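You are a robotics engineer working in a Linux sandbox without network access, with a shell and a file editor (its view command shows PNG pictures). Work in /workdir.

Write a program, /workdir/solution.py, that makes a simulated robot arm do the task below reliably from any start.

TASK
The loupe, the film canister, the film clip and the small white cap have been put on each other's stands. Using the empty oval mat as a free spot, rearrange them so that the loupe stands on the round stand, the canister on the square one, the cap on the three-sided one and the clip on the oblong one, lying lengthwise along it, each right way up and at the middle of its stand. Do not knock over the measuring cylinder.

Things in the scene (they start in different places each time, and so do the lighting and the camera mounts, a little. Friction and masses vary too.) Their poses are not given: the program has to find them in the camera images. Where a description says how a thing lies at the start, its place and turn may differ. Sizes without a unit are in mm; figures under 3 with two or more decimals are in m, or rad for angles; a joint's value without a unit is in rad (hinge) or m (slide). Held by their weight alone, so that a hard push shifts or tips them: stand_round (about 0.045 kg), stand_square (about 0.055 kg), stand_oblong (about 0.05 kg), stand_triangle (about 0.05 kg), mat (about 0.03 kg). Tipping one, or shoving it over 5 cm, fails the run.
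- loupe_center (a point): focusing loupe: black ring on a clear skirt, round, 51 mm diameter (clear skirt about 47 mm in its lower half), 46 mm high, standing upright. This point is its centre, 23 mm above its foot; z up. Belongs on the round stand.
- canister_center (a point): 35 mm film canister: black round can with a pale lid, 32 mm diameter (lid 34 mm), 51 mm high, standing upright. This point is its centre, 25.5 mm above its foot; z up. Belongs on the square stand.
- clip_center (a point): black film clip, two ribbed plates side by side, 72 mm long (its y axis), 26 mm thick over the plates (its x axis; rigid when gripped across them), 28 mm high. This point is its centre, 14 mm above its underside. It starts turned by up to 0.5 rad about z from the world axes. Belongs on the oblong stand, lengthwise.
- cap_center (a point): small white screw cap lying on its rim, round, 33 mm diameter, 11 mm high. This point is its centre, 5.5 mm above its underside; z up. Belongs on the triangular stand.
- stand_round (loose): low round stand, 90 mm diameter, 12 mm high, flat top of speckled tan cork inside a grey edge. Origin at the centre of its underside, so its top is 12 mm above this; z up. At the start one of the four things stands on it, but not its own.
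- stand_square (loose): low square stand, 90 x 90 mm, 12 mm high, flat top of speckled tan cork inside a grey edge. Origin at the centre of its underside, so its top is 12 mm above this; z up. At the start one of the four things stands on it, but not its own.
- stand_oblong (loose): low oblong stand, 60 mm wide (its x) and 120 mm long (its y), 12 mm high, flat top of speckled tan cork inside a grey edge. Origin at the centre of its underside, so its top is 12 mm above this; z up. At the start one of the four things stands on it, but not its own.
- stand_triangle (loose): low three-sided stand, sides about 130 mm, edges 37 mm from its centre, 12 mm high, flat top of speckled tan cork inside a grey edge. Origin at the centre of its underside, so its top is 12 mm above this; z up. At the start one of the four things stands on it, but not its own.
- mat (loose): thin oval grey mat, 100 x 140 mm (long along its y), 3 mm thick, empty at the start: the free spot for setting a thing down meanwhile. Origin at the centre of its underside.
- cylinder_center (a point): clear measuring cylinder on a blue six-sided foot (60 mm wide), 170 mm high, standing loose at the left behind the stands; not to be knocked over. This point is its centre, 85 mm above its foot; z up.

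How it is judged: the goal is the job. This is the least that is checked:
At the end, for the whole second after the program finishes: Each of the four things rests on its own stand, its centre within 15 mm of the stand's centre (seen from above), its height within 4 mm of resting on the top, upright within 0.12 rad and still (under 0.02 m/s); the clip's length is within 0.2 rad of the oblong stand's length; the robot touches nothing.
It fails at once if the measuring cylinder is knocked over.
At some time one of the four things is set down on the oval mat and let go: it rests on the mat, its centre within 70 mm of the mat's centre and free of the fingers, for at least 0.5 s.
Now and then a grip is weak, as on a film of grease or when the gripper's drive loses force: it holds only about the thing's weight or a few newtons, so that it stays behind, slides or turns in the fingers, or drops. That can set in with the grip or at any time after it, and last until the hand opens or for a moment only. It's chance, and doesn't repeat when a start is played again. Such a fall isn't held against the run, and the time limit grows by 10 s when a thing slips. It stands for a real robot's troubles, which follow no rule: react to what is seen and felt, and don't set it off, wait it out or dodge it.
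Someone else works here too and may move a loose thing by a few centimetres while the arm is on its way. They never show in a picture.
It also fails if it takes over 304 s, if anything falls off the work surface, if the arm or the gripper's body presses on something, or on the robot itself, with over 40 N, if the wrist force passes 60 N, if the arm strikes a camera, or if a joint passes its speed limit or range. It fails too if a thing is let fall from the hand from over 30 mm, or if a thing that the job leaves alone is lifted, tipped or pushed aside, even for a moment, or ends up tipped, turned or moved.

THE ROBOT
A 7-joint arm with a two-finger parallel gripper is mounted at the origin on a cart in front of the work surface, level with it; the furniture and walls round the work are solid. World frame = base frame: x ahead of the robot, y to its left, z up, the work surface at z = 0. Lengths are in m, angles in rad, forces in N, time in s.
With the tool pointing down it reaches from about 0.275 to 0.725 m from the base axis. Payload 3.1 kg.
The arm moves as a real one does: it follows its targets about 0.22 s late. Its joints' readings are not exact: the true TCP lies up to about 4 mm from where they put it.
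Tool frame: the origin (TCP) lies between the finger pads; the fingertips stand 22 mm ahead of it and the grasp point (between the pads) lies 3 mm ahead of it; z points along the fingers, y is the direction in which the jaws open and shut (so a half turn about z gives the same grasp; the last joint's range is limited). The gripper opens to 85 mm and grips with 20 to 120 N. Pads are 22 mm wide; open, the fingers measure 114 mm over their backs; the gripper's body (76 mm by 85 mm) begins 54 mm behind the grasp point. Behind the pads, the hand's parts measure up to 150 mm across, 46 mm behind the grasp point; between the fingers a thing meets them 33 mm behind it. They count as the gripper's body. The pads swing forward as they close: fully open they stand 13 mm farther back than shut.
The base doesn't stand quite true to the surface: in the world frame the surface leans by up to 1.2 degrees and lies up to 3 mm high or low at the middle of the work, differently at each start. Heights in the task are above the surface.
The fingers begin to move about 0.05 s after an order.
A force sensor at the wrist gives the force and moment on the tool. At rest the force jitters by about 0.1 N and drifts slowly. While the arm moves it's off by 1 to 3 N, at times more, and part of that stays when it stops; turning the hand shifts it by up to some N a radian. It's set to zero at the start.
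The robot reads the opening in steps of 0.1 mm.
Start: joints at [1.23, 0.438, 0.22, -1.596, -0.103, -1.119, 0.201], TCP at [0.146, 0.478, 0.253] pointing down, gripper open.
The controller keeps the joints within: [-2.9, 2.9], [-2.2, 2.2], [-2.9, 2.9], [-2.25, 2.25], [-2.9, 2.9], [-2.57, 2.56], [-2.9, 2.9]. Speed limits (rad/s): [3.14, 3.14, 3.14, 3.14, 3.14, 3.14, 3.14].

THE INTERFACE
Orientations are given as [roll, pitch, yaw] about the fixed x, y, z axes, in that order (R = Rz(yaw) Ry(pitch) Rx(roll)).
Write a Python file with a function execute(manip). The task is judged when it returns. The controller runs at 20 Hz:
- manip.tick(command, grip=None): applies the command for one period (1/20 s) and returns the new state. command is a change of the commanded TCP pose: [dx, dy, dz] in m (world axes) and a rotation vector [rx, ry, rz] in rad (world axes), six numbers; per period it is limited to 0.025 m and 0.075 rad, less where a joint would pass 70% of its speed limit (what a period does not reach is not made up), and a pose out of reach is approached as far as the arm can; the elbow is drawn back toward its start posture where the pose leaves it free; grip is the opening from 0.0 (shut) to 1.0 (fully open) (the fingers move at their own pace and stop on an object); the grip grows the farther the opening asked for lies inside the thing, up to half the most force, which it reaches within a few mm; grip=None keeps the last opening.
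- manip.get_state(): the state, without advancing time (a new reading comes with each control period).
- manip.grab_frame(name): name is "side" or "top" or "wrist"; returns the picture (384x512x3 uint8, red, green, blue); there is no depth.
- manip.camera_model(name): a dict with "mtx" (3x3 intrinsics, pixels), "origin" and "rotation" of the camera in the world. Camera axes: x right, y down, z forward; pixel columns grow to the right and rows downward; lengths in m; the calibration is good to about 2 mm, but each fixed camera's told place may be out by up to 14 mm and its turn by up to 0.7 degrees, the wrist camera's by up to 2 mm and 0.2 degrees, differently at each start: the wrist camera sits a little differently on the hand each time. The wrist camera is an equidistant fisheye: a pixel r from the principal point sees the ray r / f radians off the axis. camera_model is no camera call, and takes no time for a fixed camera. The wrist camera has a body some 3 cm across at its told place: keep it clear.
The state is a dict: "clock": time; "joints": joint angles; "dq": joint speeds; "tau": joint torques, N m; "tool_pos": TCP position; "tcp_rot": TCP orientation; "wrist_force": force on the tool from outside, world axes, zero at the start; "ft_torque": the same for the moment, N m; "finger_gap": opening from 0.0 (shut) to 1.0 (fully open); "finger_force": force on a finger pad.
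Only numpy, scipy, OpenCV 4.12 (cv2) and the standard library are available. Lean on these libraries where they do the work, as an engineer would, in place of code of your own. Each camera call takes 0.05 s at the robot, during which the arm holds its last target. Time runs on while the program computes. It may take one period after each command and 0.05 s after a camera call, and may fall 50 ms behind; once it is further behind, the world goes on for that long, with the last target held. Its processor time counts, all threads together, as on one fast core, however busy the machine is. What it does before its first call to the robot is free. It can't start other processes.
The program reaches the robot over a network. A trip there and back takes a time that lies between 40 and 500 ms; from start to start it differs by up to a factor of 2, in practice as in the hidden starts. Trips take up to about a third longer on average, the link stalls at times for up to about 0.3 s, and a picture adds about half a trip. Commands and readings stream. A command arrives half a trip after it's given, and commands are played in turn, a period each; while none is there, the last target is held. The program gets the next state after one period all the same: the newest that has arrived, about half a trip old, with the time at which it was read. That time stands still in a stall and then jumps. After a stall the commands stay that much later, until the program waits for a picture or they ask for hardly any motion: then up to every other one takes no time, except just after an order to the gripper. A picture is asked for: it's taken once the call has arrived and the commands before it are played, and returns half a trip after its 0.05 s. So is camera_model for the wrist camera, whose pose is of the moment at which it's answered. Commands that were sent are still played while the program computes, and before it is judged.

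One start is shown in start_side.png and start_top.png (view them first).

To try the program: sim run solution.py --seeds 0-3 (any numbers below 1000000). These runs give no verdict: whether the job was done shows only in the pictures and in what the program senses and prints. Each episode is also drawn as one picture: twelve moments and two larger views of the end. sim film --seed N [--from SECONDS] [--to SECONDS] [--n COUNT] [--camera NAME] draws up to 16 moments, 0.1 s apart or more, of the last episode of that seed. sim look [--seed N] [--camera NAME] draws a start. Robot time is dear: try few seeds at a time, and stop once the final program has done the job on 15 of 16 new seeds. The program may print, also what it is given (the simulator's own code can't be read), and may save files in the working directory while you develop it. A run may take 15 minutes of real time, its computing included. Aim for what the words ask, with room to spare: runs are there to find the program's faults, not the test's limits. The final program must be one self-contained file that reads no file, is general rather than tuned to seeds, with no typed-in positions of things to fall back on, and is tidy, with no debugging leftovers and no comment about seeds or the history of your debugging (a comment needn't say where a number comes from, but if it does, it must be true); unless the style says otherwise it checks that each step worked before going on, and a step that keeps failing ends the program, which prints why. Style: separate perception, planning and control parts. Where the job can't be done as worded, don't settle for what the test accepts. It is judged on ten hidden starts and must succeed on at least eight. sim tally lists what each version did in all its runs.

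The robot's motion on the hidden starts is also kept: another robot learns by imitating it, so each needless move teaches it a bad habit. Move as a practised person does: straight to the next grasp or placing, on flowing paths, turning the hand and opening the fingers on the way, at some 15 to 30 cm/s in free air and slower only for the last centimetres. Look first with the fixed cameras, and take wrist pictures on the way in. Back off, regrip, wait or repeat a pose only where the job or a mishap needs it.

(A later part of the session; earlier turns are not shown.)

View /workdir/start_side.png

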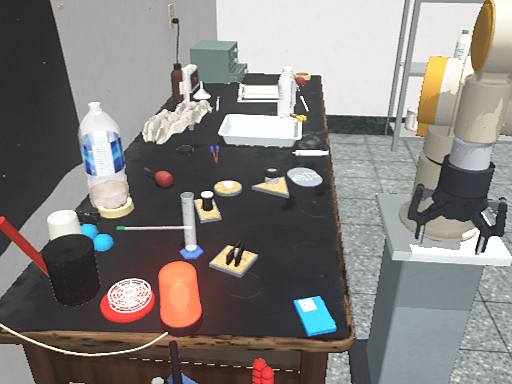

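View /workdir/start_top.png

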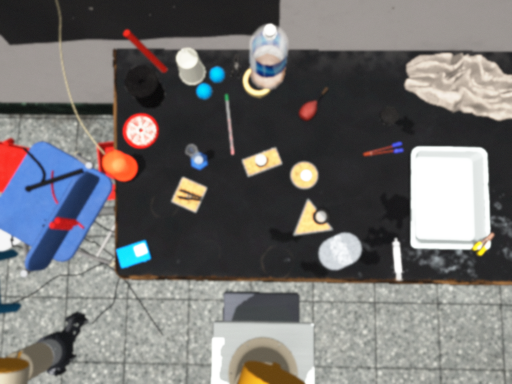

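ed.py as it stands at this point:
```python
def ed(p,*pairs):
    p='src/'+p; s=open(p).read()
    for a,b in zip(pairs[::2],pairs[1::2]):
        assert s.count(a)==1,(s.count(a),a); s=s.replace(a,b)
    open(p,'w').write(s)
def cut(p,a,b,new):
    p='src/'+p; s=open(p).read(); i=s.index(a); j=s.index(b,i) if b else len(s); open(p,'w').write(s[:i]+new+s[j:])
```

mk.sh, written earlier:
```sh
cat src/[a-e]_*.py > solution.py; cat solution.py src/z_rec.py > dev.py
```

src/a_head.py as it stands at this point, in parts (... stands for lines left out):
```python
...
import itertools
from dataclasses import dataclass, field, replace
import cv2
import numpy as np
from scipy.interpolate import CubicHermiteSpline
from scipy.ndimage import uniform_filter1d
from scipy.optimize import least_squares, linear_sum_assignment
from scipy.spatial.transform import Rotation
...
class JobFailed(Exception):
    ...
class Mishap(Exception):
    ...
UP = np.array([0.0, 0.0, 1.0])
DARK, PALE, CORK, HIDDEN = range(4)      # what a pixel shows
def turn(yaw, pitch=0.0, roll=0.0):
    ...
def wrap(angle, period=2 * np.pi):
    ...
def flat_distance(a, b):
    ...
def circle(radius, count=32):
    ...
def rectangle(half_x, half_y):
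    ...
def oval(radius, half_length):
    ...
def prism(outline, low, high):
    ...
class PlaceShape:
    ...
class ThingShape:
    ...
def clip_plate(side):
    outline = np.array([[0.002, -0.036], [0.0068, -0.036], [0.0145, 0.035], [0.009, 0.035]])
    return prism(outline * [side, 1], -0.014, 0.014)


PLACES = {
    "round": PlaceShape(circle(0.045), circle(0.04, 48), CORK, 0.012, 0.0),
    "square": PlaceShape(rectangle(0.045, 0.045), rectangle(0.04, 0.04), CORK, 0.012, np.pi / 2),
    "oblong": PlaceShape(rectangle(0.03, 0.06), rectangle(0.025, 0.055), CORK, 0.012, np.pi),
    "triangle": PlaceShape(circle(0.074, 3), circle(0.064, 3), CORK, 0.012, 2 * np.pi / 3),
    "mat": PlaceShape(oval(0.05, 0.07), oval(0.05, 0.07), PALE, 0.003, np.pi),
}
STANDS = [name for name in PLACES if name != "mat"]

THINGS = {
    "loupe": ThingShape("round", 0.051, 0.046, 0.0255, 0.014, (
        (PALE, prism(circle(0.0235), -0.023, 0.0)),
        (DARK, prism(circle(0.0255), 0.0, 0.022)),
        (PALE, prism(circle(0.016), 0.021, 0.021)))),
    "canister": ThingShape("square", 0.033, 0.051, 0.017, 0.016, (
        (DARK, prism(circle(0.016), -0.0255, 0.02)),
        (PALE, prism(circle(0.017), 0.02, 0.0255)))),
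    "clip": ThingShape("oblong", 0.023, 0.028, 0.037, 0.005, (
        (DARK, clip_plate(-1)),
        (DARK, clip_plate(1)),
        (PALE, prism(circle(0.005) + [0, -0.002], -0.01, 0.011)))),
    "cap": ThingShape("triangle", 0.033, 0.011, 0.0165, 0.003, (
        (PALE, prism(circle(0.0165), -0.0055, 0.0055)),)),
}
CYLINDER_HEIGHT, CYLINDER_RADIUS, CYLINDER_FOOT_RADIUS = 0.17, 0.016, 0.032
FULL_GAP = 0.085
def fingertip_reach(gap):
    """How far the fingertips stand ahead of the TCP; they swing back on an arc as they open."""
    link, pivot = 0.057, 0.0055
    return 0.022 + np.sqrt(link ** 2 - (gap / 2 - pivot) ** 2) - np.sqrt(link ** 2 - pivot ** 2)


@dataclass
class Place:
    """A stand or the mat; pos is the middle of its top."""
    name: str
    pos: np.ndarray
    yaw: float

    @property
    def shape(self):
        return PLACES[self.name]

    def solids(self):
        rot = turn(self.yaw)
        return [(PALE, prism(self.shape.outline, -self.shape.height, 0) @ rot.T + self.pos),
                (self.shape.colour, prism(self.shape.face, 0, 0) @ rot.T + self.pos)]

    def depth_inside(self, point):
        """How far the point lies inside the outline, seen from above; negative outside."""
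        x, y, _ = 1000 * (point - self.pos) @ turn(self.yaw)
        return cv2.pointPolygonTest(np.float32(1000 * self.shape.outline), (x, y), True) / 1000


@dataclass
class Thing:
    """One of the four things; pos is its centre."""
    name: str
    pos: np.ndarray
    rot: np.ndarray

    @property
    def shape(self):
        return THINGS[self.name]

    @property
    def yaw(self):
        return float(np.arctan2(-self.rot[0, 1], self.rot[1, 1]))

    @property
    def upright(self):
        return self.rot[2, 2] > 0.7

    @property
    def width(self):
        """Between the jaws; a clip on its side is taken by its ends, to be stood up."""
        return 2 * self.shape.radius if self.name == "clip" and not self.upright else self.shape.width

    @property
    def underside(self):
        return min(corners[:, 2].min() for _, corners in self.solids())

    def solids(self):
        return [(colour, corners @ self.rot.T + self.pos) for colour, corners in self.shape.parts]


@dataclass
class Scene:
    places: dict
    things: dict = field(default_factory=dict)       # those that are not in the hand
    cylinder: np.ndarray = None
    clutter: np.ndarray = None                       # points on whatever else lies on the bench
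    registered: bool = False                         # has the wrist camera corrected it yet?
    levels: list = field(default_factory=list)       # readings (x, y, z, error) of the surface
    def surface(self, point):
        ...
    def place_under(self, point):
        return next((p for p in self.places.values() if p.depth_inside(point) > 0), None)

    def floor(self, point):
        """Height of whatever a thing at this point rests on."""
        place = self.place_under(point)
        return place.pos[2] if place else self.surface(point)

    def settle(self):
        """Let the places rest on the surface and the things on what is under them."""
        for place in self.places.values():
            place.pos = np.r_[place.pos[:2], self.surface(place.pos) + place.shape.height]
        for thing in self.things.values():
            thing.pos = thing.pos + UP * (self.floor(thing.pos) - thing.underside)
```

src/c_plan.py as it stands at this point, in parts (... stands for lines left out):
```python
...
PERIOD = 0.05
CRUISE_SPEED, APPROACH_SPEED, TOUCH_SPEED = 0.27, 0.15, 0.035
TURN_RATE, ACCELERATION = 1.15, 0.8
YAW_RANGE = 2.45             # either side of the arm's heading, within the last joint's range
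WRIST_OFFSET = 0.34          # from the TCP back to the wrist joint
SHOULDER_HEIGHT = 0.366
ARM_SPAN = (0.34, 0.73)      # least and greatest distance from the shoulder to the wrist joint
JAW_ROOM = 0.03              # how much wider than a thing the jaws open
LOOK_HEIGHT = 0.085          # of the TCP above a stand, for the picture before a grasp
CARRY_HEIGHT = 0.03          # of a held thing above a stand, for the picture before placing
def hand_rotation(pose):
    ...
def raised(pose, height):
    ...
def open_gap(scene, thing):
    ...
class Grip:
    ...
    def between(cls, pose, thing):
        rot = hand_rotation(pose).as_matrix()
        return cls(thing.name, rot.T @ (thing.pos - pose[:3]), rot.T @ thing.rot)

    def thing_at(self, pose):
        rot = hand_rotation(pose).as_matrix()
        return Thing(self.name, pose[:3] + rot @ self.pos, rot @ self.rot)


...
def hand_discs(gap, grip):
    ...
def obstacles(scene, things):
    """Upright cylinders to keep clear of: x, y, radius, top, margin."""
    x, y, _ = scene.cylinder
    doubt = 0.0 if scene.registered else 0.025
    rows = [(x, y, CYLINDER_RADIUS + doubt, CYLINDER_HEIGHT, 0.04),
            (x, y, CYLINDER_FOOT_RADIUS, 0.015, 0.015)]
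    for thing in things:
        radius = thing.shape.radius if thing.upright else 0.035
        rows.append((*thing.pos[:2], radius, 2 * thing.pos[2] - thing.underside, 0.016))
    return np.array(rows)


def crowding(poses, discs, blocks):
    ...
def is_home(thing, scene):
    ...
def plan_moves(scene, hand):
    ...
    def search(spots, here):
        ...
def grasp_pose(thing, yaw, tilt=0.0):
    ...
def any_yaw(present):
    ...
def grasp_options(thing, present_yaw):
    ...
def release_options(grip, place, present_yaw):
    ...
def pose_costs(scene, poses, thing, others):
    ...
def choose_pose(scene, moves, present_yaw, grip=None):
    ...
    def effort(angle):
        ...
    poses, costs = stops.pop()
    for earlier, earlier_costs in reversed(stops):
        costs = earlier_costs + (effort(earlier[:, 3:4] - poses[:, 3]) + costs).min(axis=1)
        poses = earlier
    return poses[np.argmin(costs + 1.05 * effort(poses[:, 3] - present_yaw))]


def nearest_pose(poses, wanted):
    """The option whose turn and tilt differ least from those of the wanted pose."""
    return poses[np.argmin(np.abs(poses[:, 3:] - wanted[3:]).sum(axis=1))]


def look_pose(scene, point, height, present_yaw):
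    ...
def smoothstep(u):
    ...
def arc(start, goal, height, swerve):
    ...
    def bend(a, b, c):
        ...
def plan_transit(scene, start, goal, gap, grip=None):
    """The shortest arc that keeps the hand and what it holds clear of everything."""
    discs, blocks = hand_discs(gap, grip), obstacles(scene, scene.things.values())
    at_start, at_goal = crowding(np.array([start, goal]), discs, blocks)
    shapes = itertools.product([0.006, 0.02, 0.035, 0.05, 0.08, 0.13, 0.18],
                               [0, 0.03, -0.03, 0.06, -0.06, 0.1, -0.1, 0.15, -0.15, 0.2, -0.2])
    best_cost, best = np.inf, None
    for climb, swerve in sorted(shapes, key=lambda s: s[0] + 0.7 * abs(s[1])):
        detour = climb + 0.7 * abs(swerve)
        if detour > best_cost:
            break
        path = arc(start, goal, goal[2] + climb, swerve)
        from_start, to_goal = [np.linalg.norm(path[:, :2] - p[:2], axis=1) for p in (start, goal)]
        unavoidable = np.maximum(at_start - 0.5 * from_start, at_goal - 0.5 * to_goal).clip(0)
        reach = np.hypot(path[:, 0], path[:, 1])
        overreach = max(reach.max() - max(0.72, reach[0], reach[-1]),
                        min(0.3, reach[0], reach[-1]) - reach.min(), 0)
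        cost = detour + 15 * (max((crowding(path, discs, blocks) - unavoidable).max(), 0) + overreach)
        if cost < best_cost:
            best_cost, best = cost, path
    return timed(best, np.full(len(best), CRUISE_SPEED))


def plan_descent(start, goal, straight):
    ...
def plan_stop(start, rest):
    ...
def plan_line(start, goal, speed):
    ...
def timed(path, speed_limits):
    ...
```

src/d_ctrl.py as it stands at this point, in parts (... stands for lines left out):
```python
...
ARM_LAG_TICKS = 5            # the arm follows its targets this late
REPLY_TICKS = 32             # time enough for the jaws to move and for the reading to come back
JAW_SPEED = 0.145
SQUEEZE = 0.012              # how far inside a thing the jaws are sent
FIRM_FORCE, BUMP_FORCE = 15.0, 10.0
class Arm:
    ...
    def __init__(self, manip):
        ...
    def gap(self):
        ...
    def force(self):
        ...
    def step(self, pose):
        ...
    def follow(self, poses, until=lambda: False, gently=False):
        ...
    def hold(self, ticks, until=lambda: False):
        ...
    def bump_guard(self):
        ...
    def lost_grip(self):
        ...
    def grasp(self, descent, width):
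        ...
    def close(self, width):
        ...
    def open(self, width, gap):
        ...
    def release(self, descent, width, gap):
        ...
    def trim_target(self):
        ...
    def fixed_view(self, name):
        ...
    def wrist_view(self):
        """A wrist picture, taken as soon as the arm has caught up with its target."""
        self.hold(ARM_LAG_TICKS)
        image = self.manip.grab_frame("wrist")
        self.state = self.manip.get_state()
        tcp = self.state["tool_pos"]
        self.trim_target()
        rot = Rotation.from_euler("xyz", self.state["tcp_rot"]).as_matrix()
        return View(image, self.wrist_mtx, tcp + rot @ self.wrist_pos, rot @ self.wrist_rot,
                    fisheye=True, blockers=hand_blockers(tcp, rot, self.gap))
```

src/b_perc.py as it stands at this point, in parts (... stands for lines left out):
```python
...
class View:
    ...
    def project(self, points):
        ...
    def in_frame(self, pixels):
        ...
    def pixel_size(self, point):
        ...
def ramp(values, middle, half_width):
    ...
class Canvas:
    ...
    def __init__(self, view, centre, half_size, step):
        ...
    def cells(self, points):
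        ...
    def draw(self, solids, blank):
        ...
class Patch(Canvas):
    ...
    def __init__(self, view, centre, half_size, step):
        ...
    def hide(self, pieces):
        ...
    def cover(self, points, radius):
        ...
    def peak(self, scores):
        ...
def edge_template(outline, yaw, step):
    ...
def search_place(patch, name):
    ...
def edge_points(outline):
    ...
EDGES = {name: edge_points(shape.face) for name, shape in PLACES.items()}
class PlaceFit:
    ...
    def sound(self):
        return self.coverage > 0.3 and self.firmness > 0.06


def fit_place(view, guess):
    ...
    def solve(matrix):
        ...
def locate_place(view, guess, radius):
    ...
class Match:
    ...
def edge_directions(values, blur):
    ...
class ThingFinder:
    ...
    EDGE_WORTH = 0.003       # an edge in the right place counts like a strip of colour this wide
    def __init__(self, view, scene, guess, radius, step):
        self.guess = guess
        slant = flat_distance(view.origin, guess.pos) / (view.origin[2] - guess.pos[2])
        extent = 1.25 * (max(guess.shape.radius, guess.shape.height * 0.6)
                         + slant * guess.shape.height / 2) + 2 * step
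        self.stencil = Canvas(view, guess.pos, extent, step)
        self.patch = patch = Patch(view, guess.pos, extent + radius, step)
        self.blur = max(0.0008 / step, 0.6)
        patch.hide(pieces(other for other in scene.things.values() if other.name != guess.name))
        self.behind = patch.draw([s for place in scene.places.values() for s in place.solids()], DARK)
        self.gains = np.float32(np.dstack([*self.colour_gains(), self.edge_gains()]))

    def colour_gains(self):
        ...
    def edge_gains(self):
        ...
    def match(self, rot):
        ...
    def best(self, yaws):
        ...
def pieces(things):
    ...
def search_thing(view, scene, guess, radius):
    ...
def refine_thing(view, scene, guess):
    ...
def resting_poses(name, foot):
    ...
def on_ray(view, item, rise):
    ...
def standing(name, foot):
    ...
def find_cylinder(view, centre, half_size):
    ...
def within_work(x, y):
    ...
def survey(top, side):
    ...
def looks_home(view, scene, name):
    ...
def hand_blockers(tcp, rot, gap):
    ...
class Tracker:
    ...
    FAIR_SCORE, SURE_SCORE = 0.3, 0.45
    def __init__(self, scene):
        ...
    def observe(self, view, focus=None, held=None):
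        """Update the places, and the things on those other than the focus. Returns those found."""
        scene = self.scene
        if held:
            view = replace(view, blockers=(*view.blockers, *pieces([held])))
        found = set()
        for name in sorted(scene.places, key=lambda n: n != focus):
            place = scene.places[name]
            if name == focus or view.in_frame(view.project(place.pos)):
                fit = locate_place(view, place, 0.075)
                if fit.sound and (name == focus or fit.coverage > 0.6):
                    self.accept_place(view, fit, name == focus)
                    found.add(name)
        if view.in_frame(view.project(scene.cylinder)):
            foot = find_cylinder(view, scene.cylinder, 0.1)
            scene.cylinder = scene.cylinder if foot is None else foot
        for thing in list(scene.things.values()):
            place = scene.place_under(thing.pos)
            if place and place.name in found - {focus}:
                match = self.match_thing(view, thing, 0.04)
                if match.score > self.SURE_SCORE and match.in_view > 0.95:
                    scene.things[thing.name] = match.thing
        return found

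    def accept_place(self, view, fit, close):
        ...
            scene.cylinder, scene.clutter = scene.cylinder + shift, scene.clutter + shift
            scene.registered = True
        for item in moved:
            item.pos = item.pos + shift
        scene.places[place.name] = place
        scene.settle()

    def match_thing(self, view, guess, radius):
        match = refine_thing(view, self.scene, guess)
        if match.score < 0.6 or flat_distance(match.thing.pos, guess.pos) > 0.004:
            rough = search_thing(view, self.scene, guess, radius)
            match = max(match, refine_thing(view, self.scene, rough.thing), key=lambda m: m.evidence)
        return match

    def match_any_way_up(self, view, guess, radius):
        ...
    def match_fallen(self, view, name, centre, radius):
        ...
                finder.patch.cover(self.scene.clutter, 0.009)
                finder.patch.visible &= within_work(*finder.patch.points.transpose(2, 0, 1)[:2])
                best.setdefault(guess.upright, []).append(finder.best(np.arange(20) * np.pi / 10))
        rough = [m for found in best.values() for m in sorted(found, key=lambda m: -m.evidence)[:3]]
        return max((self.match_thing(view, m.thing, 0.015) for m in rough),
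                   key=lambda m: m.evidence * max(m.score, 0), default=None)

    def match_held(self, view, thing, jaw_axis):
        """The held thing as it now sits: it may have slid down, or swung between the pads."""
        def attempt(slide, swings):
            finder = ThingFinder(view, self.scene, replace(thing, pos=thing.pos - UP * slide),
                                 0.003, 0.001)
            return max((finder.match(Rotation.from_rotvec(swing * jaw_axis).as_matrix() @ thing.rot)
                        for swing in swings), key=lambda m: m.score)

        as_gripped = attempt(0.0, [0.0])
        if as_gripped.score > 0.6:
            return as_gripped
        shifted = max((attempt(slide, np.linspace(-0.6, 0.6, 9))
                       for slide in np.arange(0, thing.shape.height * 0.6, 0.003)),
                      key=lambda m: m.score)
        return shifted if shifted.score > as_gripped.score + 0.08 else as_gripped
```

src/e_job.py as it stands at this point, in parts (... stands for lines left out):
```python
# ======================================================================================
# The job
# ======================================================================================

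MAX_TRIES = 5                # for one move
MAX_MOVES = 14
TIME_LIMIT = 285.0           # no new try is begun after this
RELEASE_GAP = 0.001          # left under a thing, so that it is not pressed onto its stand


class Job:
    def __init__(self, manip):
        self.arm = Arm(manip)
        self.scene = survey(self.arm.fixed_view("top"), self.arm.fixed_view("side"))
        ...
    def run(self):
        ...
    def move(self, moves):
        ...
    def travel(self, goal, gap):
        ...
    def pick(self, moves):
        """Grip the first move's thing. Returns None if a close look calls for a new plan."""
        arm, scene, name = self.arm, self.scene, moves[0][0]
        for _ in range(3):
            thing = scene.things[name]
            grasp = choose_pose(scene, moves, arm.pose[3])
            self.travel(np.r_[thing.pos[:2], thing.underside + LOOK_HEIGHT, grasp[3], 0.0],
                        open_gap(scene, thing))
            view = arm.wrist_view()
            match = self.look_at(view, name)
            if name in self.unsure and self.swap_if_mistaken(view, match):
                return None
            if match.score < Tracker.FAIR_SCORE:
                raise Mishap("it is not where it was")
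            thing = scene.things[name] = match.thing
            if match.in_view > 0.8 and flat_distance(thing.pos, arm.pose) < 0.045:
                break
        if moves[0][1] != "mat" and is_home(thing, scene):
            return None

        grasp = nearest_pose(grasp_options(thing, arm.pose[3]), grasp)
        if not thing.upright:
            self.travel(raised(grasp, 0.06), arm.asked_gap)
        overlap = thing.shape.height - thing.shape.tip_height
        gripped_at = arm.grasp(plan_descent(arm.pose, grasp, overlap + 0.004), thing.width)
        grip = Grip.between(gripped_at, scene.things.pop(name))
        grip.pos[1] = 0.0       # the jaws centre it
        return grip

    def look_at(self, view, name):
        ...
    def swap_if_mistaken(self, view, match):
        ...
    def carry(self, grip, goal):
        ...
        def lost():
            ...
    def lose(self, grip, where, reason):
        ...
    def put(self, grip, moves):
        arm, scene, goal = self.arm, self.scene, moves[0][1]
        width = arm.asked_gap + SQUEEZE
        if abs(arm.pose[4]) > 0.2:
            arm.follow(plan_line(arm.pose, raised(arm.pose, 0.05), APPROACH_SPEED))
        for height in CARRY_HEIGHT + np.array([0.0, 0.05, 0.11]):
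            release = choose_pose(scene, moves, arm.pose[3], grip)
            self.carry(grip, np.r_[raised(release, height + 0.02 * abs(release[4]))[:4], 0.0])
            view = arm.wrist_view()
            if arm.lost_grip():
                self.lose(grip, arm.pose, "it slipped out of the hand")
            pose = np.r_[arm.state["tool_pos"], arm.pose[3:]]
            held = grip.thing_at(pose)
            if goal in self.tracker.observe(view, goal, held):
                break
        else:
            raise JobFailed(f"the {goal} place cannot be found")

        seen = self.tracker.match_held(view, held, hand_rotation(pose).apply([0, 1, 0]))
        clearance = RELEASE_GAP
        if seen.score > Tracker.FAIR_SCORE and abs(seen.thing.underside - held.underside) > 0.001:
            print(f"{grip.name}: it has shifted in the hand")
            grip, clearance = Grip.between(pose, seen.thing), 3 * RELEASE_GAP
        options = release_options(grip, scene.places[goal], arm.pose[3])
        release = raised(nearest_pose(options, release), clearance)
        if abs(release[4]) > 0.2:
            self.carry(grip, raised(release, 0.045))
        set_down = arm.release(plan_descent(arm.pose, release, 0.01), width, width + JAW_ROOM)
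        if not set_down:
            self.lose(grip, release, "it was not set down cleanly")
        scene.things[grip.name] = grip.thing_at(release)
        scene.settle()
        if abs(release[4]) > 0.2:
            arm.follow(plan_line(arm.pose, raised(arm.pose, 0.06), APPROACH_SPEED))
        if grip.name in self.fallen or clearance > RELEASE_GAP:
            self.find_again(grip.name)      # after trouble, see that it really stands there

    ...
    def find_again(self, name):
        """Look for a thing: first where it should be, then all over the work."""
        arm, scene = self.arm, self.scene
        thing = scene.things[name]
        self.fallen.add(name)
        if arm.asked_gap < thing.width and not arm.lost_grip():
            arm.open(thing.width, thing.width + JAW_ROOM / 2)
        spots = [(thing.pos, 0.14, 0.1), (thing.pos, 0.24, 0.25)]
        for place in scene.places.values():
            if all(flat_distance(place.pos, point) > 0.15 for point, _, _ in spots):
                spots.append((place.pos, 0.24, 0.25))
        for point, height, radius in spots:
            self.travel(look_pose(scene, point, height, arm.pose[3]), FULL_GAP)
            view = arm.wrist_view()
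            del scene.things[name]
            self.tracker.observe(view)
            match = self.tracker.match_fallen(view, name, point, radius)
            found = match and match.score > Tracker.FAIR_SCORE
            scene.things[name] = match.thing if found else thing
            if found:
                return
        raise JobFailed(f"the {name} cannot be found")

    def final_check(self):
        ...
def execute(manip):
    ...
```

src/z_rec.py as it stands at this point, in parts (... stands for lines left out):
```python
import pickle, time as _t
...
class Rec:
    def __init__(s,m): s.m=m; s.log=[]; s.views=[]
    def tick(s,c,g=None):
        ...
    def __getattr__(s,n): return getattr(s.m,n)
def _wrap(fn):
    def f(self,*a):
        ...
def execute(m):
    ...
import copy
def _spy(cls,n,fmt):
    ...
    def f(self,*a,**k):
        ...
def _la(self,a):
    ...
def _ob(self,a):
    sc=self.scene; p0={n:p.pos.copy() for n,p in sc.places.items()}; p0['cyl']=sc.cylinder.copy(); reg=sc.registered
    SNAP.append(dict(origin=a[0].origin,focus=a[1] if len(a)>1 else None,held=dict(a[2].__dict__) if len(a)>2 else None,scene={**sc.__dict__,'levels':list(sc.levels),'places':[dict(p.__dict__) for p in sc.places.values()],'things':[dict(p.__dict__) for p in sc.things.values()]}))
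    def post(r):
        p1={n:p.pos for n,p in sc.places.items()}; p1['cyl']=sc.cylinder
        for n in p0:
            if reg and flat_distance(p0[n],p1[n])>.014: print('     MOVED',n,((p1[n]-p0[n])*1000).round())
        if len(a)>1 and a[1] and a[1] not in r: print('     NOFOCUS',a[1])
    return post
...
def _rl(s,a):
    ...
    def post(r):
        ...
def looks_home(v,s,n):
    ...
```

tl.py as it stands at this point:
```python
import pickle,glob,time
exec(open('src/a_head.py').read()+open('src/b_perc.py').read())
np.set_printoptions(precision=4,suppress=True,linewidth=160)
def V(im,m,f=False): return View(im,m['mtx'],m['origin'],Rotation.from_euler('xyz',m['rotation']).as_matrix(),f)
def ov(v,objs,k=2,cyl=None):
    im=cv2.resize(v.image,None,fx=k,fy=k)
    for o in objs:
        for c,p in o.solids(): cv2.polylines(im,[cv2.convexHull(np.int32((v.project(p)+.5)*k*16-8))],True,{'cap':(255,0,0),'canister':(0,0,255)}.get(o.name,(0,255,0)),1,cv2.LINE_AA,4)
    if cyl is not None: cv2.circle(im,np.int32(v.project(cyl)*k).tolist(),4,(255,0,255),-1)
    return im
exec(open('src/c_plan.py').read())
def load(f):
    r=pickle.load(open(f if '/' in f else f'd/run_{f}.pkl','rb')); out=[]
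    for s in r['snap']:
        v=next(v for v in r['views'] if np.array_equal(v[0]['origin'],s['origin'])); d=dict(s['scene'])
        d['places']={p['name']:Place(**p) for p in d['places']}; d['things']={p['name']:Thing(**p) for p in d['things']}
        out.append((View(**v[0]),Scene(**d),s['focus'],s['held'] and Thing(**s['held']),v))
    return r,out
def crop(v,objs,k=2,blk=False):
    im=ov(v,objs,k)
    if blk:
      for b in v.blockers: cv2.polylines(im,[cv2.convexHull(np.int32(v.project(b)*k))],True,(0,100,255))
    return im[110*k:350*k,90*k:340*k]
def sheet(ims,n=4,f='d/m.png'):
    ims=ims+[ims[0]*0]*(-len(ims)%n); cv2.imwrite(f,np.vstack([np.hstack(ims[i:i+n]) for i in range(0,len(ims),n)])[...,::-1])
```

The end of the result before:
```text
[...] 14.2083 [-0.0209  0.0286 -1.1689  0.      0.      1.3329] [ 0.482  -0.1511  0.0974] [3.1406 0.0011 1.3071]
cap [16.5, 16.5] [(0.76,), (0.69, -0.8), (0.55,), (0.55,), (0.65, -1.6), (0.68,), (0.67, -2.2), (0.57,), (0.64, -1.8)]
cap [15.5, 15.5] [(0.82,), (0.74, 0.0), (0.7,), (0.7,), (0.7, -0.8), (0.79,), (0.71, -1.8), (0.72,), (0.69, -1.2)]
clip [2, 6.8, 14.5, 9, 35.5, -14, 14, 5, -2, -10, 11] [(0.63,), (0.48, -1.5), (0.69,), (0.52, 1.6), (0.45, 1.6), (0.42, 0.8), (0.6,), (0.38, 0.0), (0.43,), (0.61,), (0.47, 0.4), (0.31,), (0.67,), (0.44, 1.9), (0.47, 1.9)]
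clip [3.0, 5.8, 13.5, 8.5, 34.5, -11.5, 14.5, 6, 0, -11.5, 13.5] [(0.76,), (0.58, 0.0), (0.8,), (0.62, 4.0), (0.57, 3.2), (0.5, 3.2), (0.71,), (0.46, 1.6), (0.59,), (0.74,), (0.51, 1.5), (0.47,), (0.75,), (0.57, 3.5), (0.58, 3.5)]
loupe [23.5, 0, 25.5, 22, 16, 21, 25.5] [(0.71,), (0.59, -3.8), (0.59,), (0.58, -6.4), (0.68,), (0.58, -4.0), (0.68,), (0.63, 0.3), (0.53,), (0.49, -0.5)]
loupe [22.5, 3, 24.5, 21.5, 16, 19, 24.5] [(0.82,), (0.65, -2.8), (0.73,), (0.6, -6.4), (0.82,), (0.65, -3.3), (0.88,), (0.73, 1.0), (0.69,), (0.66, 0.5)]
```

```bash
cd /workdir; python3 - <<'E'
from ed import *
ed('a_head.py','prism(circle(0.0235), -0.023, 0.0)','prism(circle(0.023), -0.023, 0.003)','prism(circle(0.0255), 0.0, 0.022)','prism(circle(0.0247), 0.003, 0.022)','prism(circle(0.016), 0.021, 0.021)','prism(circle(0.016), 0.0195, 0.0195)',
'prism(circle(0.016), -0.0255, 0.02)','prism(circle(0.0152), -0.0255, 0.021)','prism(circle(0.017), 0.02, 0.0255)','prism(circle(0.0168), 0.021, 0.0245)','prism(circle(0.0165), -0.0055','prism(circle(0.0157), -0.0055',
'[[0.002, -0.036], [0.0068, -0.036], [0.0145, 0.035], [0.009, 0.035]]','[[0.0028, -0.0345], [0.006, -0.0345], [0.0135, 0.0345], [0.0087, 0.0345]]','prism(circle(0.005) + [0, -0.002], -0.01, 0.011)','prism(circle(0.0058), -0.0115, 0.013)',
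'''    registered: bool = False                         # has the wrist camera corrected it yet?
''','''    seen_close: set = field(default_factory=set)     # the places the hand has looked down on
''')
ed('c_plan.py','0.0 if scene.registered','0.0 if scene.seen_close','''    return timed(best, np.full(len(best), CRUISE_SPEED))''','''    to_goal = np.linalg.norm(best[:, :3] - goal[:3], axis=1) + 0.2 * np.abs(best - goal)[:, 3:].sum(1)
    return timed(best, np.interp(to_goal, [0, 0.045], [0.025, CRUISE_SPEED]))''',
'''def nearest_pose''','''def is_blocked(scene, pose, thing):
    """Whether the hand would hit something else when gripping the thing in this pose."""
    blocks = obstacles(scene, [t for t in scene.things.values() if t.name != thing.name])
    blocks[:, 4] = 0.0
    return crowding(pose[None], hand_discs(open_gap(scene, thing), None), blocks)[0] > 0.008


def nearest_pose''')
ed('d_ctrl.py','''        self.hold(ARM_LAG_TICKS)
        image''','''        self.hold(ARM_LAG_TICKS + 2)
        image''')
cut('b_perc.py','        found = set()\n','    def match_thing','''        found, before = set(), {name: replace(place) for name, place in scene.places.items()}
        for name in sorted(scene.places, key=lambda n: n != focus):
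            place = scene.places[name]
            if name == focus or view.in_frame(view.project(place.pos)):
                fit = locate_place(view, place, 0.075)
                if fit.sound and (name == focus or fit.coverage > 0.6):
                    self.accept_place(view, fit, name == focus)
                    found.add(name)
        if view.in_frame(view.project(scene.cylinder)):
            foot = find_cylinder(view, scene.cylinder, 0.1)
            scene.cylinder = scene.cylinder if foot is None else foot
        for name in found - {focus}:
            for thing in scene.things_on(name):
                match = self.match_thing(view, thing, 0.04)
                if match.score > self.SURE_SCORE and match.in_view > 0.95:
                    scene.things[thing.name] = match.thing
            # A slanting view overrules an earlier close one only if the place has clearly moved.
            if name in scene.seen_close and flat_distance(before[name].pos,
                                                          scene.places[name].pos) < 0.012:
                scene.move_place(before[name])
        return found

    def accept_place(self, view, fit, close):
        scene, place = self.scene, fit.place
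        if close:
            x, y, z = on_ray(view, place, fit.height - place.pos[2]).pos
            scene.levels.append((x, y, z - place.shape.height, fit.height_error))
        place = on_ray(view, place, scene.surface(place.pos) + place.shape.height - place.pos[2])
        if close:
            if not scene.seen_close:        # this shows the top camera's error, common to all
                scene.shift((place.pos - scene.places[place.name].pos) * [1, 1, 0])
            scene.seen_close.add(place.name)
        scene.move_place(place)

''')
ed('a_head.py','''    def settle(self):''','''    def things_on(self, name):
        return [t for t in self.things.values() if self.places[name].depth_inside(t.pos) > 0]

    def move_place(self, place):
        """Give a place its new pose, taking along what stands on it."""
        for thing in self.things_on(place.name):
            thing.pos = thing.pos + place.pos - self.places[place.name].pos
        self.places[place.name] = place
        self.settle()

    def shift(self, offset):
        self.cylinder, self.clutter = self.cylinder + offset, self.clutter + offset
        for item in [*self.things.values(), *self.places.values()]:
            item.pos = item.pos + offset

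    def settle(self):''')
cut('b_perc.py','    def match_held',None,'''    def match_held(self, view, thing, jaw_axis):
        """The held thing as it now sits: it may have slid down, or swung between the pads."""
        def attempt(slide, swings, radius):
            finder = ThingFinder(view, self.scene, replace(thing, pos=thing.pos - UP * slide),
                                 radius, 0.001)
            return max((finder.match(Rotation.from_rotvec(swing * jaw_axis).as_matrix() @ thing.rot)
                        for swing in swings), key=lambda m: m.score)

        as_gripped = attempt(0.0, [0.0], 0.007)
        if as_gripped.score > 0.5 and flat_distance(as_gripped.thing.pos, thing.pos) < 0.004:
            return as_gripped
        shifted = max((attempt(slide, np.linspace(-0.6, 0.6, 7), 0.005)
                       for slide in np.arange(0, thing.shape.height * 0.6, 0.004)),
                      key=lambda m: m.score)
        return shifted if shifted.score > as_gripped.score + 0.08 else as_gripped


''')
ed('b_perc.py','''        patch.hide(pieces(other for other in scene.things.values() if other.name != guess.name))
''','''        patch.hide([other.pos + 1.25 * (np.vstack(pieces([other])) - other.pos)
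                    for other in scene.things.values() if other.name != guess.name])
''','self.coverage > 0.3 and self.firmness > 0.06','self.coverage > 0.25 and self.firmness > 0.05')
ed('e_job.py','''        if seen.score > Tracker.FAIR_SCORE and abs(seen.thing.underside - held.underside) > 0.001:
            print(f"{grip.name}: it has shifted in the hand")
            grip, clearance = Grip.between(pose, seen.thing), 3 * RELEASE_GAP
''','''        shifted = seen.score < Tracker.FAIR_SCORE or seen.thing.underside < held.underside - 0.001
        if shifted:
            print(f"{grip.name}: it may have shifted in the hand")
        if seen.score > Tracker.FAIR_SCORE:
            grip = Grip.between(pose, seen.thing)
''','        clearance = RELEASE_GAP\n','','release), clearance)','release), RELEASE_GAP * (2.5 if shifted else 1))',
'''        if grip.name in self.fallen or clearance > RELEASE_GAP:
''','''        self.fallen.discard(grip.name)
        if shifted or abs(release[4]) > 0.2:
''','RELEASE_GAP = 0.001 ','RELEASE_GAP = 0.0015','''        grip = Grip.between(gripped_at, scene.things.pop(name))
        grip.pos[1] = 0.0       # the jaws centre it
        return grip''','''        return Grip.between(gripped_at, scene.things.pop(name))''',
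'''        if not thing.upright:
            self.travel''','''        if is_blocked(scene, grasp, thing):
            raise Mishap("there is no room for the hand")
        if not thing.upright:
            self.travel''','''            match = self.tracker.match_fallen(view, name, point, radius)
            found = match and match.score > Tracker.FAIR_SCORE
''','''            match = self.tracker.match_any_way_up(view, thing, 0.03)
            if match.score < 0.6:
                match = self.tracker.match_fallen(view, name, point, radius)
            found = match and self.tracker.believes(match)
''','if match.score < Tracker.FAIR_SCORE:\n                raise','if not self.tracker.believes(match):\n                raise')
ed('b_perc.py','''    def match_thing(self''','''    def believes(self, match):
        """Shadows on the bench can pass for a black thing, so there a match must be better."""
        on_place = self.scene.place_under(match.thing.pos) and match.thing.upright
        return match.score > (self.FAIR_SCORE if on_place else self.SURE_SCORE)

    def match_thing(self''','0.3, 0.45','0.25, 0.45')
ed('c_plan.py','''        rot = hand_rotation(pose).as_matrix()
        return cls(thing.name, rot.T @ (thing.pos - pose[:3]), rot''','''        """The grip of a hand in this pose on the thing, which the jaws centre between them."""
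        rot = hand_rotation(pose).as_matrix()
        return cls(thing.name, rot.T @ (thing.pos - pose[:3]) * [1, 0, 1], rot''')
ed('z_rec.py','reg=sc.registered','reg=bool(sc.seen_close)',"'levels':list(sc.levels),","'levels':list(sc.levels),'seen_close':set(sc.seen_close),")
E
sed -i "s/d=dict(s\['scene'\])/d=dict(s['scene']); d.pop('registered',0)/" tl.py; sh mk.sh; sim run dev.py --seeds 1-4
```

```text
seed 1: ran (52.34 s, 1.47 s of it while the program computed)
  peaks (forces smoothed over 0.04 s; joint_speed as a share of its limit): {'wrist_N': 13.51, 'joint_speed': 0.29}
  printed:
    d/run_4313203.pkl
    4.7 pick loupe yaw 1.27 sc 0.66 vis 1.00 up 1 d [  7.1 -22.7   1.5] lv 1.6
         held sc 0.70 up 1.00 d [-1.  0.  0.] lv -1.7
    14.3 pick cap yaw 1.27 sc 0.69 vis 1.00 up 1 d [-4.2  1.6  3.3] lv 2.4
         held sc 0.68 up 1.00 d [0. 1. 0.] lv 1.8
    23.4 pick canister yaw 1.27 sc 0.76 vis 1.00 up 1 d [ 4.1 -2.4 -2.5] lv -2.1
         held sc 0.80 up 1.00 d [-1.  1.  0.] lv 2.0
    32.3 pick clip yaw 1.31 sc 0.49 vis 1.00 up 1 d [ 1.  -2.1 -0.5] lv -0.8
         held sc 0.59 up 1.00 d [-1. -1.  0.] lv -2.1
    41.7 pick loupe yaw 1.82 sc 0.80 vis 1.00 up 1 d [-1.1 -2.4 -0.4] lv -2.1
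         held sc 0.56 up 1.00 d [-1.  1.  0.] lv -0.6
         looks canister top False
         looks loupe top None
         looks cap top True
         looks clip top True
         looks canister side True
         looks loupe side True
    final {'cap': 0.0, 'canister': 0.0, 'clip': 0.0, 'loupe': 1.8} clip 0.00
    Done: each thing is on its own stand.
seed 2: stopped at 39.72 s: the program stopped with an error, or used up its computing time (39.72 s, 1.18 s of it while the program computed)
  peaks (forces smoothed over 0.04 s; joint_speed as a share of its limit): {'wrist_N': 12.14, 'joint_speed': 0.37}
  printed:
    Traceback (most recent call last):
      File "/workdir/dev.py", line 1469, in execute
        try: _ex(r)
             ~~~^^^
      File "/workdir/dev.py", line 1448, in execute
        Job(manip).run()
        ~~~~~~~~~~~~~~^^
      File "/workdir/dev.py", line 1255, in run
        self.move(moves)
        ~~~~~~~~~^^^^^^^
      File "/workdir/dev.py", line 1267, in move
        self.put(grip, moves)
        ~~~~~~~~^^^^^^^^^^^^^
      File "/workdir/dev.py", line 1368, in put
        self.lose(grip, arm.pose, "it slipped out of the hand")
        ~~~~~~~~~^^^^^^^^^^^^^^^^^^^^^^^^^^^^^^^^^^^^^^^^^^^^^^
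      File "/workdir/dev.py", line 1355, in lose
        self.scene.things[grip.name] = standing(grip.name, np.r_[where[:2], self.scene.floor(where)])
                                                                            ~~~~~~~~~~~~~~~~^^^^^^^
      File "/workdir/dev.py", line 202, in floor
        place = self.place_under(point)
      File "/workdir/dev.py", line 198, in place_under
        return next((p for p in self.places.values() if p.depth_inside(point) > 0), None)
      File "/workdir/dev.py", line 198, in <genexpr>
        return next((p for p in self.places.values() if p.depth_inside(point) > 0), None)
                                                        ~~~~~~~~~~~~~~^^^^^^^
      File "/workdir/dev.py", line 143, in depth_inside
        x, y, _ = 1000 * (point - self.pos) @ turn(self.yaw)
                          ~~~~~~^~~~~~~~~~
    ValueError: operands could not be broadcast together with shapes (5,) (3,) 
    d/run_3967593.pkl
    6.5 pick clip yaw 1.57 sc 0.70 vis 1.00 up 1 d [-12.   -3.1  -1.8] lv -1.8
         held sc 0.50 up 1.00 d [1. 1. 0.] lv 1.0
    17.2 pick canister yaw 1.61 sc 0.71 vis 1.00 up 1 d [ 3.4  1.6 -2.8] lv -5.0
         held sc 0.73 up 1.00 d [0. 1. 0.] lv -1.5
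    26.0 pick cap yaw 1.61 sc 0.67 vis 1.00 up 1 d [ 0.6  2.1 -1.8] lv -4.0
         held sc 0.73 up 1.00 d [1. 0. 0.] lv -4.6
    35.1 pick loupe yaw 1.61 sc 0.68 vis 1.00 up 1 d [-1.8  2.1 -0.2] lv -4.6
seed 3: ran (64.91 s, 1.27 s of it while the program computed)
  peaks (forces smoothed over 0.04 s; joint_speed as a share of its limit): {'wrist_N': 14.91, 'joint_speed': 0.37}
  printed:
    d/run_3881023.pkl
    6.2 pick canister yaw 1.27 sc 0.89 vis 1.00 up 1 d [-8.4  3.9 -3.3] lv -3.3
         held sc 0.81 up 1.00 d [1. 0. 0.] lv -5.0
    15.8 pick cap yaw 1.27 sc 0.82 vis 1.00 up 1 d [ 0.1  2.9 -1.6] lv -4.1
         held sc 0.76 up 1.00 d [-1. -1.  0.] lv -2.6
    24.8 pick canister yaw 1.45 sc 0.72 vis 1.00 up 1 d [-2.8 -0.2 -0.7] lv -5.9
         held sc 0.84 up 1.00 d [0. 0. 0.] lv -4.1
    35.2 pick clip yaw 1.83 sc 0.72 vis 1.00 up 1 d [ 2.   5.7 -1.1] lv -6.8
         held sc 0.62 up 1.00 d [0. 1. 0.] lv -5.7
    44.4 pick loupe yaw 1.95 sc 0.80 vis 1.00 up 1 d [-0.7  0.8  0.9] lv -3.4
         held sc 0.75 up 1.00 d [0. 1. 0.] lv -6.2
    52.7 pick clip yaw 1.95 sc 0.79 vis 1.00 up 1 d [-2.5  2.5 -0.1] lv -6.0
         held sc 0.55 up 1.00 d [ 0. -3.  0.] lv -2.7
         looks cap top True
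         looks canister top True
         looks loupe top None
         looks loupe side True
    final {'cap': 1.1, 'canister': 0.0, 'loupe': 0.0, 'clip': 2.5} clip 0.04
    Done: each thing is on its own stand.
seed 4: ran (64.46 s, 1.68 s of it while the program computed)
  peaks (forces smoothed over 0.04 s; joint_speed as a share of its limit): {'wrist_N': 13.8, 'joint_speed': 0.32}
  printed:
    d/run_4284358.pkl
    5.6 pick canister yaw 0.93 sc 0.82 vis 1.00 up 1 d [ 8.2 -3.8  1.6] lv 1.7
         held sc 0.76 up 1.00 d [0. 0. 0.] lv -0.5
    15.8 pick cap yaw 0.93 sc 0.77 vis 1.00 up 1 d [ 2.   1.7 -2.7] lv -2.0
         held sc 0.77 up 1.00 d [ 0. -1.  0.] lv 1.5
    25.5 pick canister yaw 0.75 sc 0.61 vis 1.00 up 1 d [-0.8 -3.2  1. ] lv 1.4
         held sc 0.81 up 1.00 d [1. 1. 0.] lv -2.3
         release ok 1 grip 10.2 N press 1.1
    35.0 pick clip yaw 0.52 sc 0.66 vis 1.00 up 1 d [-0.8 -3.2  1.6] lv 3.7
         held sc 0.42 up 1.00 d [1. 1. 0.] lv -0.9
    44.1 pick loupe yaw 0.64 sc 0.70 vis 1.00 up 1 d [ 1.1  1.5 -0.2] lv 1.8
         held sc 0.68 up 1.00 d [0. 0. 0.] lv 0.9
         release ok 1 grip 23.8 N press 0.9
    53.1 pick clip yaw 0.64 sc 0.48 vis 1.00 up 1 d [ 0.2 -0.8  0.2] lv 0.7
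         held sc 0.58 up 1.00 d [0. 0. 0.] lv 0.1
         looks cap top True
         looks canister top True
    final {'cap': 0.0, 'canister': 0.0, 'loupe': 0.8, 'clip': 3.4} clip -0.00
    Done: each thing is on its own stand.
seed 1 drawn, picture: /workdir/pics/film_19_1.png
seed 2 drawn, picture: /workdir/pics/film_19_2.png
seed 3 drawn, picture: /workdir/pics/film_19_3.png
seed 4 drawn, picture: /workdir/pics/film_19_4.png
4 run
```

View /workdir/pics/film_19_2.png

View /workdir/pics/film_19_1.png

```bash
cd /workdir; python3 - <<'E'
from ed import *
ed('e_job.py','self.scene.floor(where)])','self.scene.floor(where[:3])])')
exec(open('tl.py').read())
r,S=load('3967593')
for c,g,s in r['log'][-45::2]+[(0,0,r['views'][-1][3])]: print('%.2f gap %.1f ff %.1f'%(s['clock'],s['finger_gap']*85,s['finger_force']),s['tool_pos'],s['wrist_force'].round(1))
r1,S=load('4313203')
sheet([r['views'][-1][0]['image']]+[v[0]['image'] for v in r1['views'][-3:]])
E
```

View /workdir/d/m.png

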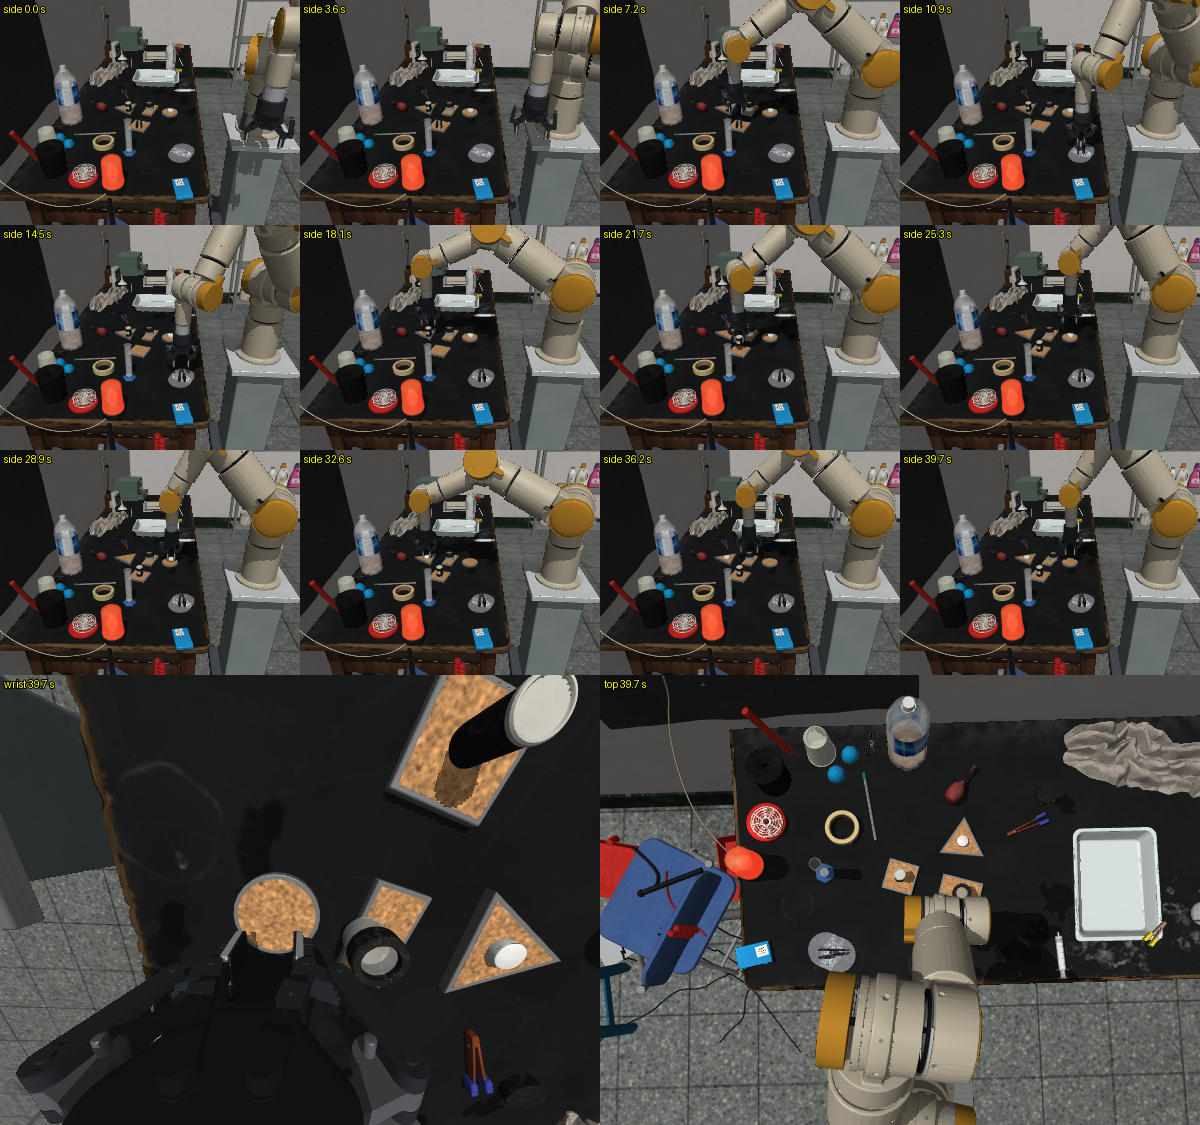

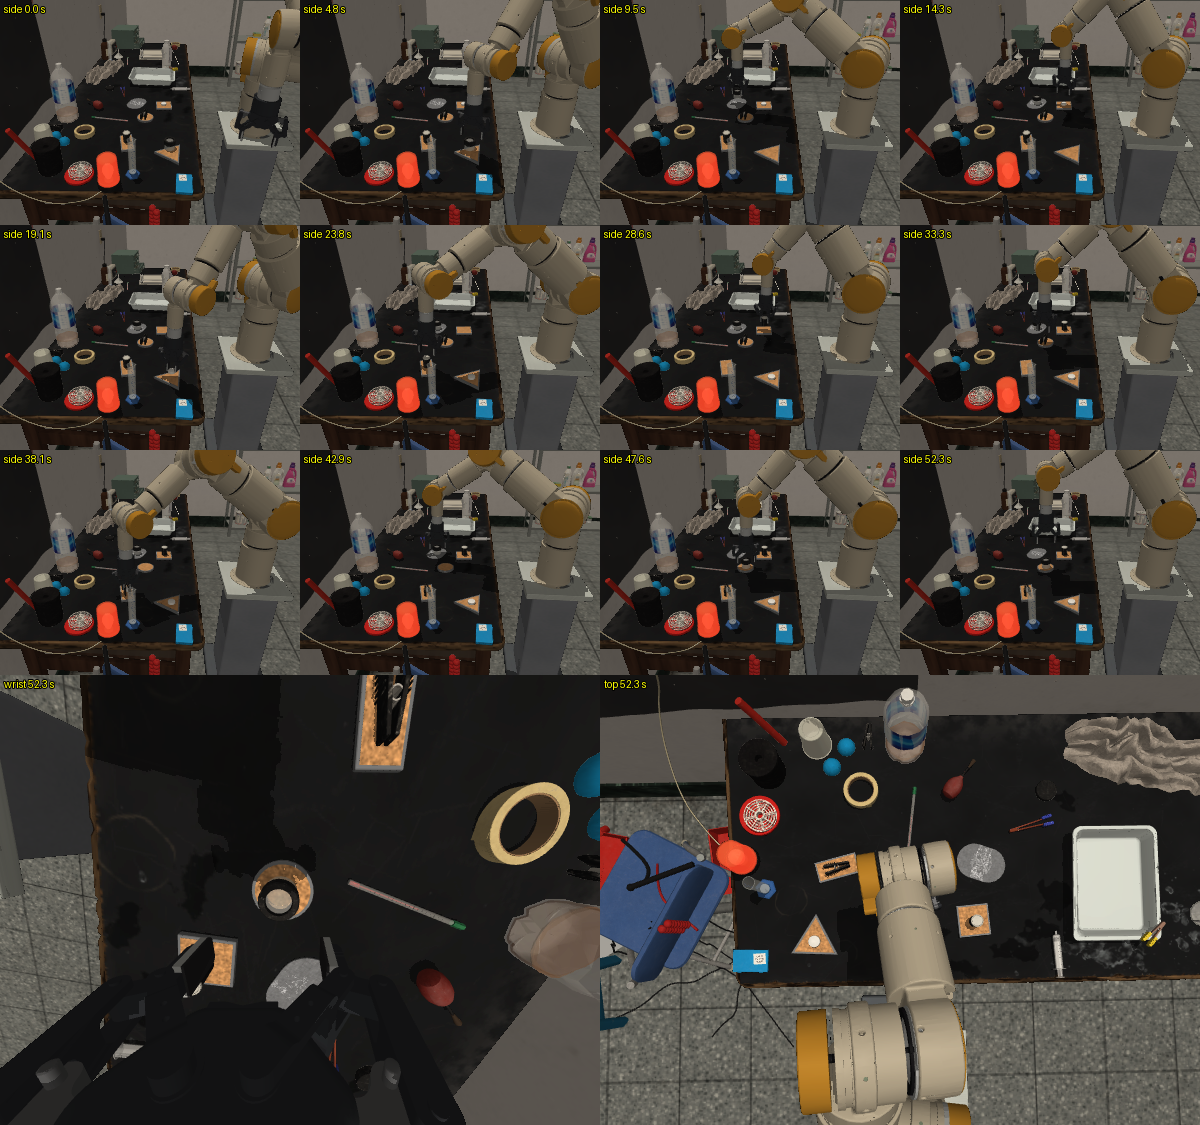

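```text
36.29 gap 81.0 ff 0.0 [ 0.5563 -0.1451  0.0546] [-0.2  0.  -0.4]
36.37 gap 81.0 ff 0.0 [ 0.5564 -0.1452  0.0495] [ 0.3  0.4 -0.2]
36.39 gap 81.0 ff 0.0 [ 0.5564 -0.1452  0.0482] [ 0.3  0.2 -0.7]
36.49 gap 81.0 ff 0.0 [ 0.5567 -0.1454  0.0446] [-0.2 -0.1 -0.1]
36.66 gap 77.5 ff 0.0 [ 0.5568 -0.1455  0.0415] [ 0.1 -0.1 -0.1]
36.72 gap 69.8 ff 0.0 [ 0.5568 -0.1455  0.0411] [ 0.2 -0.  -0.1]
36.81 gap 56.6 ff 0.0 [ 0.5569 -0.1456  0.0413] [0.4 0.1 0.4]
37.02 gap 48.4 ff 62.5 [ 0.5575 -0.1457  0.0416] [ 1.8 -0.3  5.3]
37.08 gap 48.9 ff 34.0 [ 0.5571 -0.1457  0.0414] [0.8 0.1 0.2]
37.18 gap 50.1 ff 2.5 [ 0.5566 -0.1457  0.0412] [ 0.7 -0.1 -0.3]
37.33 gap 50.3 ff 1.6 [ 0.5557 -0.1459  0.0412] [ 0.2  0.1 -0.2]
37.41 gap 50.3 ff 0.9 [ 0.5557 -0.1454  0.0417] [-0.1  0.1 -0. ]
37.48 gap 50.0 ff 1.8 [ 0.5559 -0.1453  0.0424] [ 0.3  0.2 -0.2]
37.58 gap 50.0 ff 1.9 [ 0.5559 -0.1454  0.043 ] [ 0.3  0.  -0.2]
37.59 gap 50.0 ff 1.9 [ 0.5559 -0.1454  0.043 ] [ 0.3 -0.2 -0.2]
37.73 gap 50.0 ff 1.9 [ 0.5558 -0.1453  0.0435] [ 0.  -0.  -0.8]
37.82 gap 50.0 ff 2.0 [ 0.5551 -0.1453  0.0452] [ 0.5  0.1 -0.7]
37.92 gap 50.0 ff 1.9 [ 0.5546 -0.1455  0.0512] [-0.5 -0.2 -0.7]
38.10 gap 49.9 ff 1.9 [ 0.547  -0.1433  0.0684] [ 0.3  0.1 -0.2]
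38.19 gap 43.2 ff 0.0 [ 0.5335 -0.1423  0.0735] [ 1.9 -0.2  0.2]
38.32 gap 39.0 ff 0.0 [ 0.5087 -0.1383  0.0774] [-0.8 -0.1  0.6]
38.42 gap 39.0 ff 0.0 [ 0.4878 -0.1349  0.0785] [ 0.1 -0.2 -0.4]
38.51 gap 39.0 ff 0.0 [ 0.4718 -0.1324  0.0787] [-0.3  0.1 -0.7]
39.42 gap 39.0 ff 0.0 [ 0.441  -0.1273  0.0728] [0.1 0.  0. ]
```

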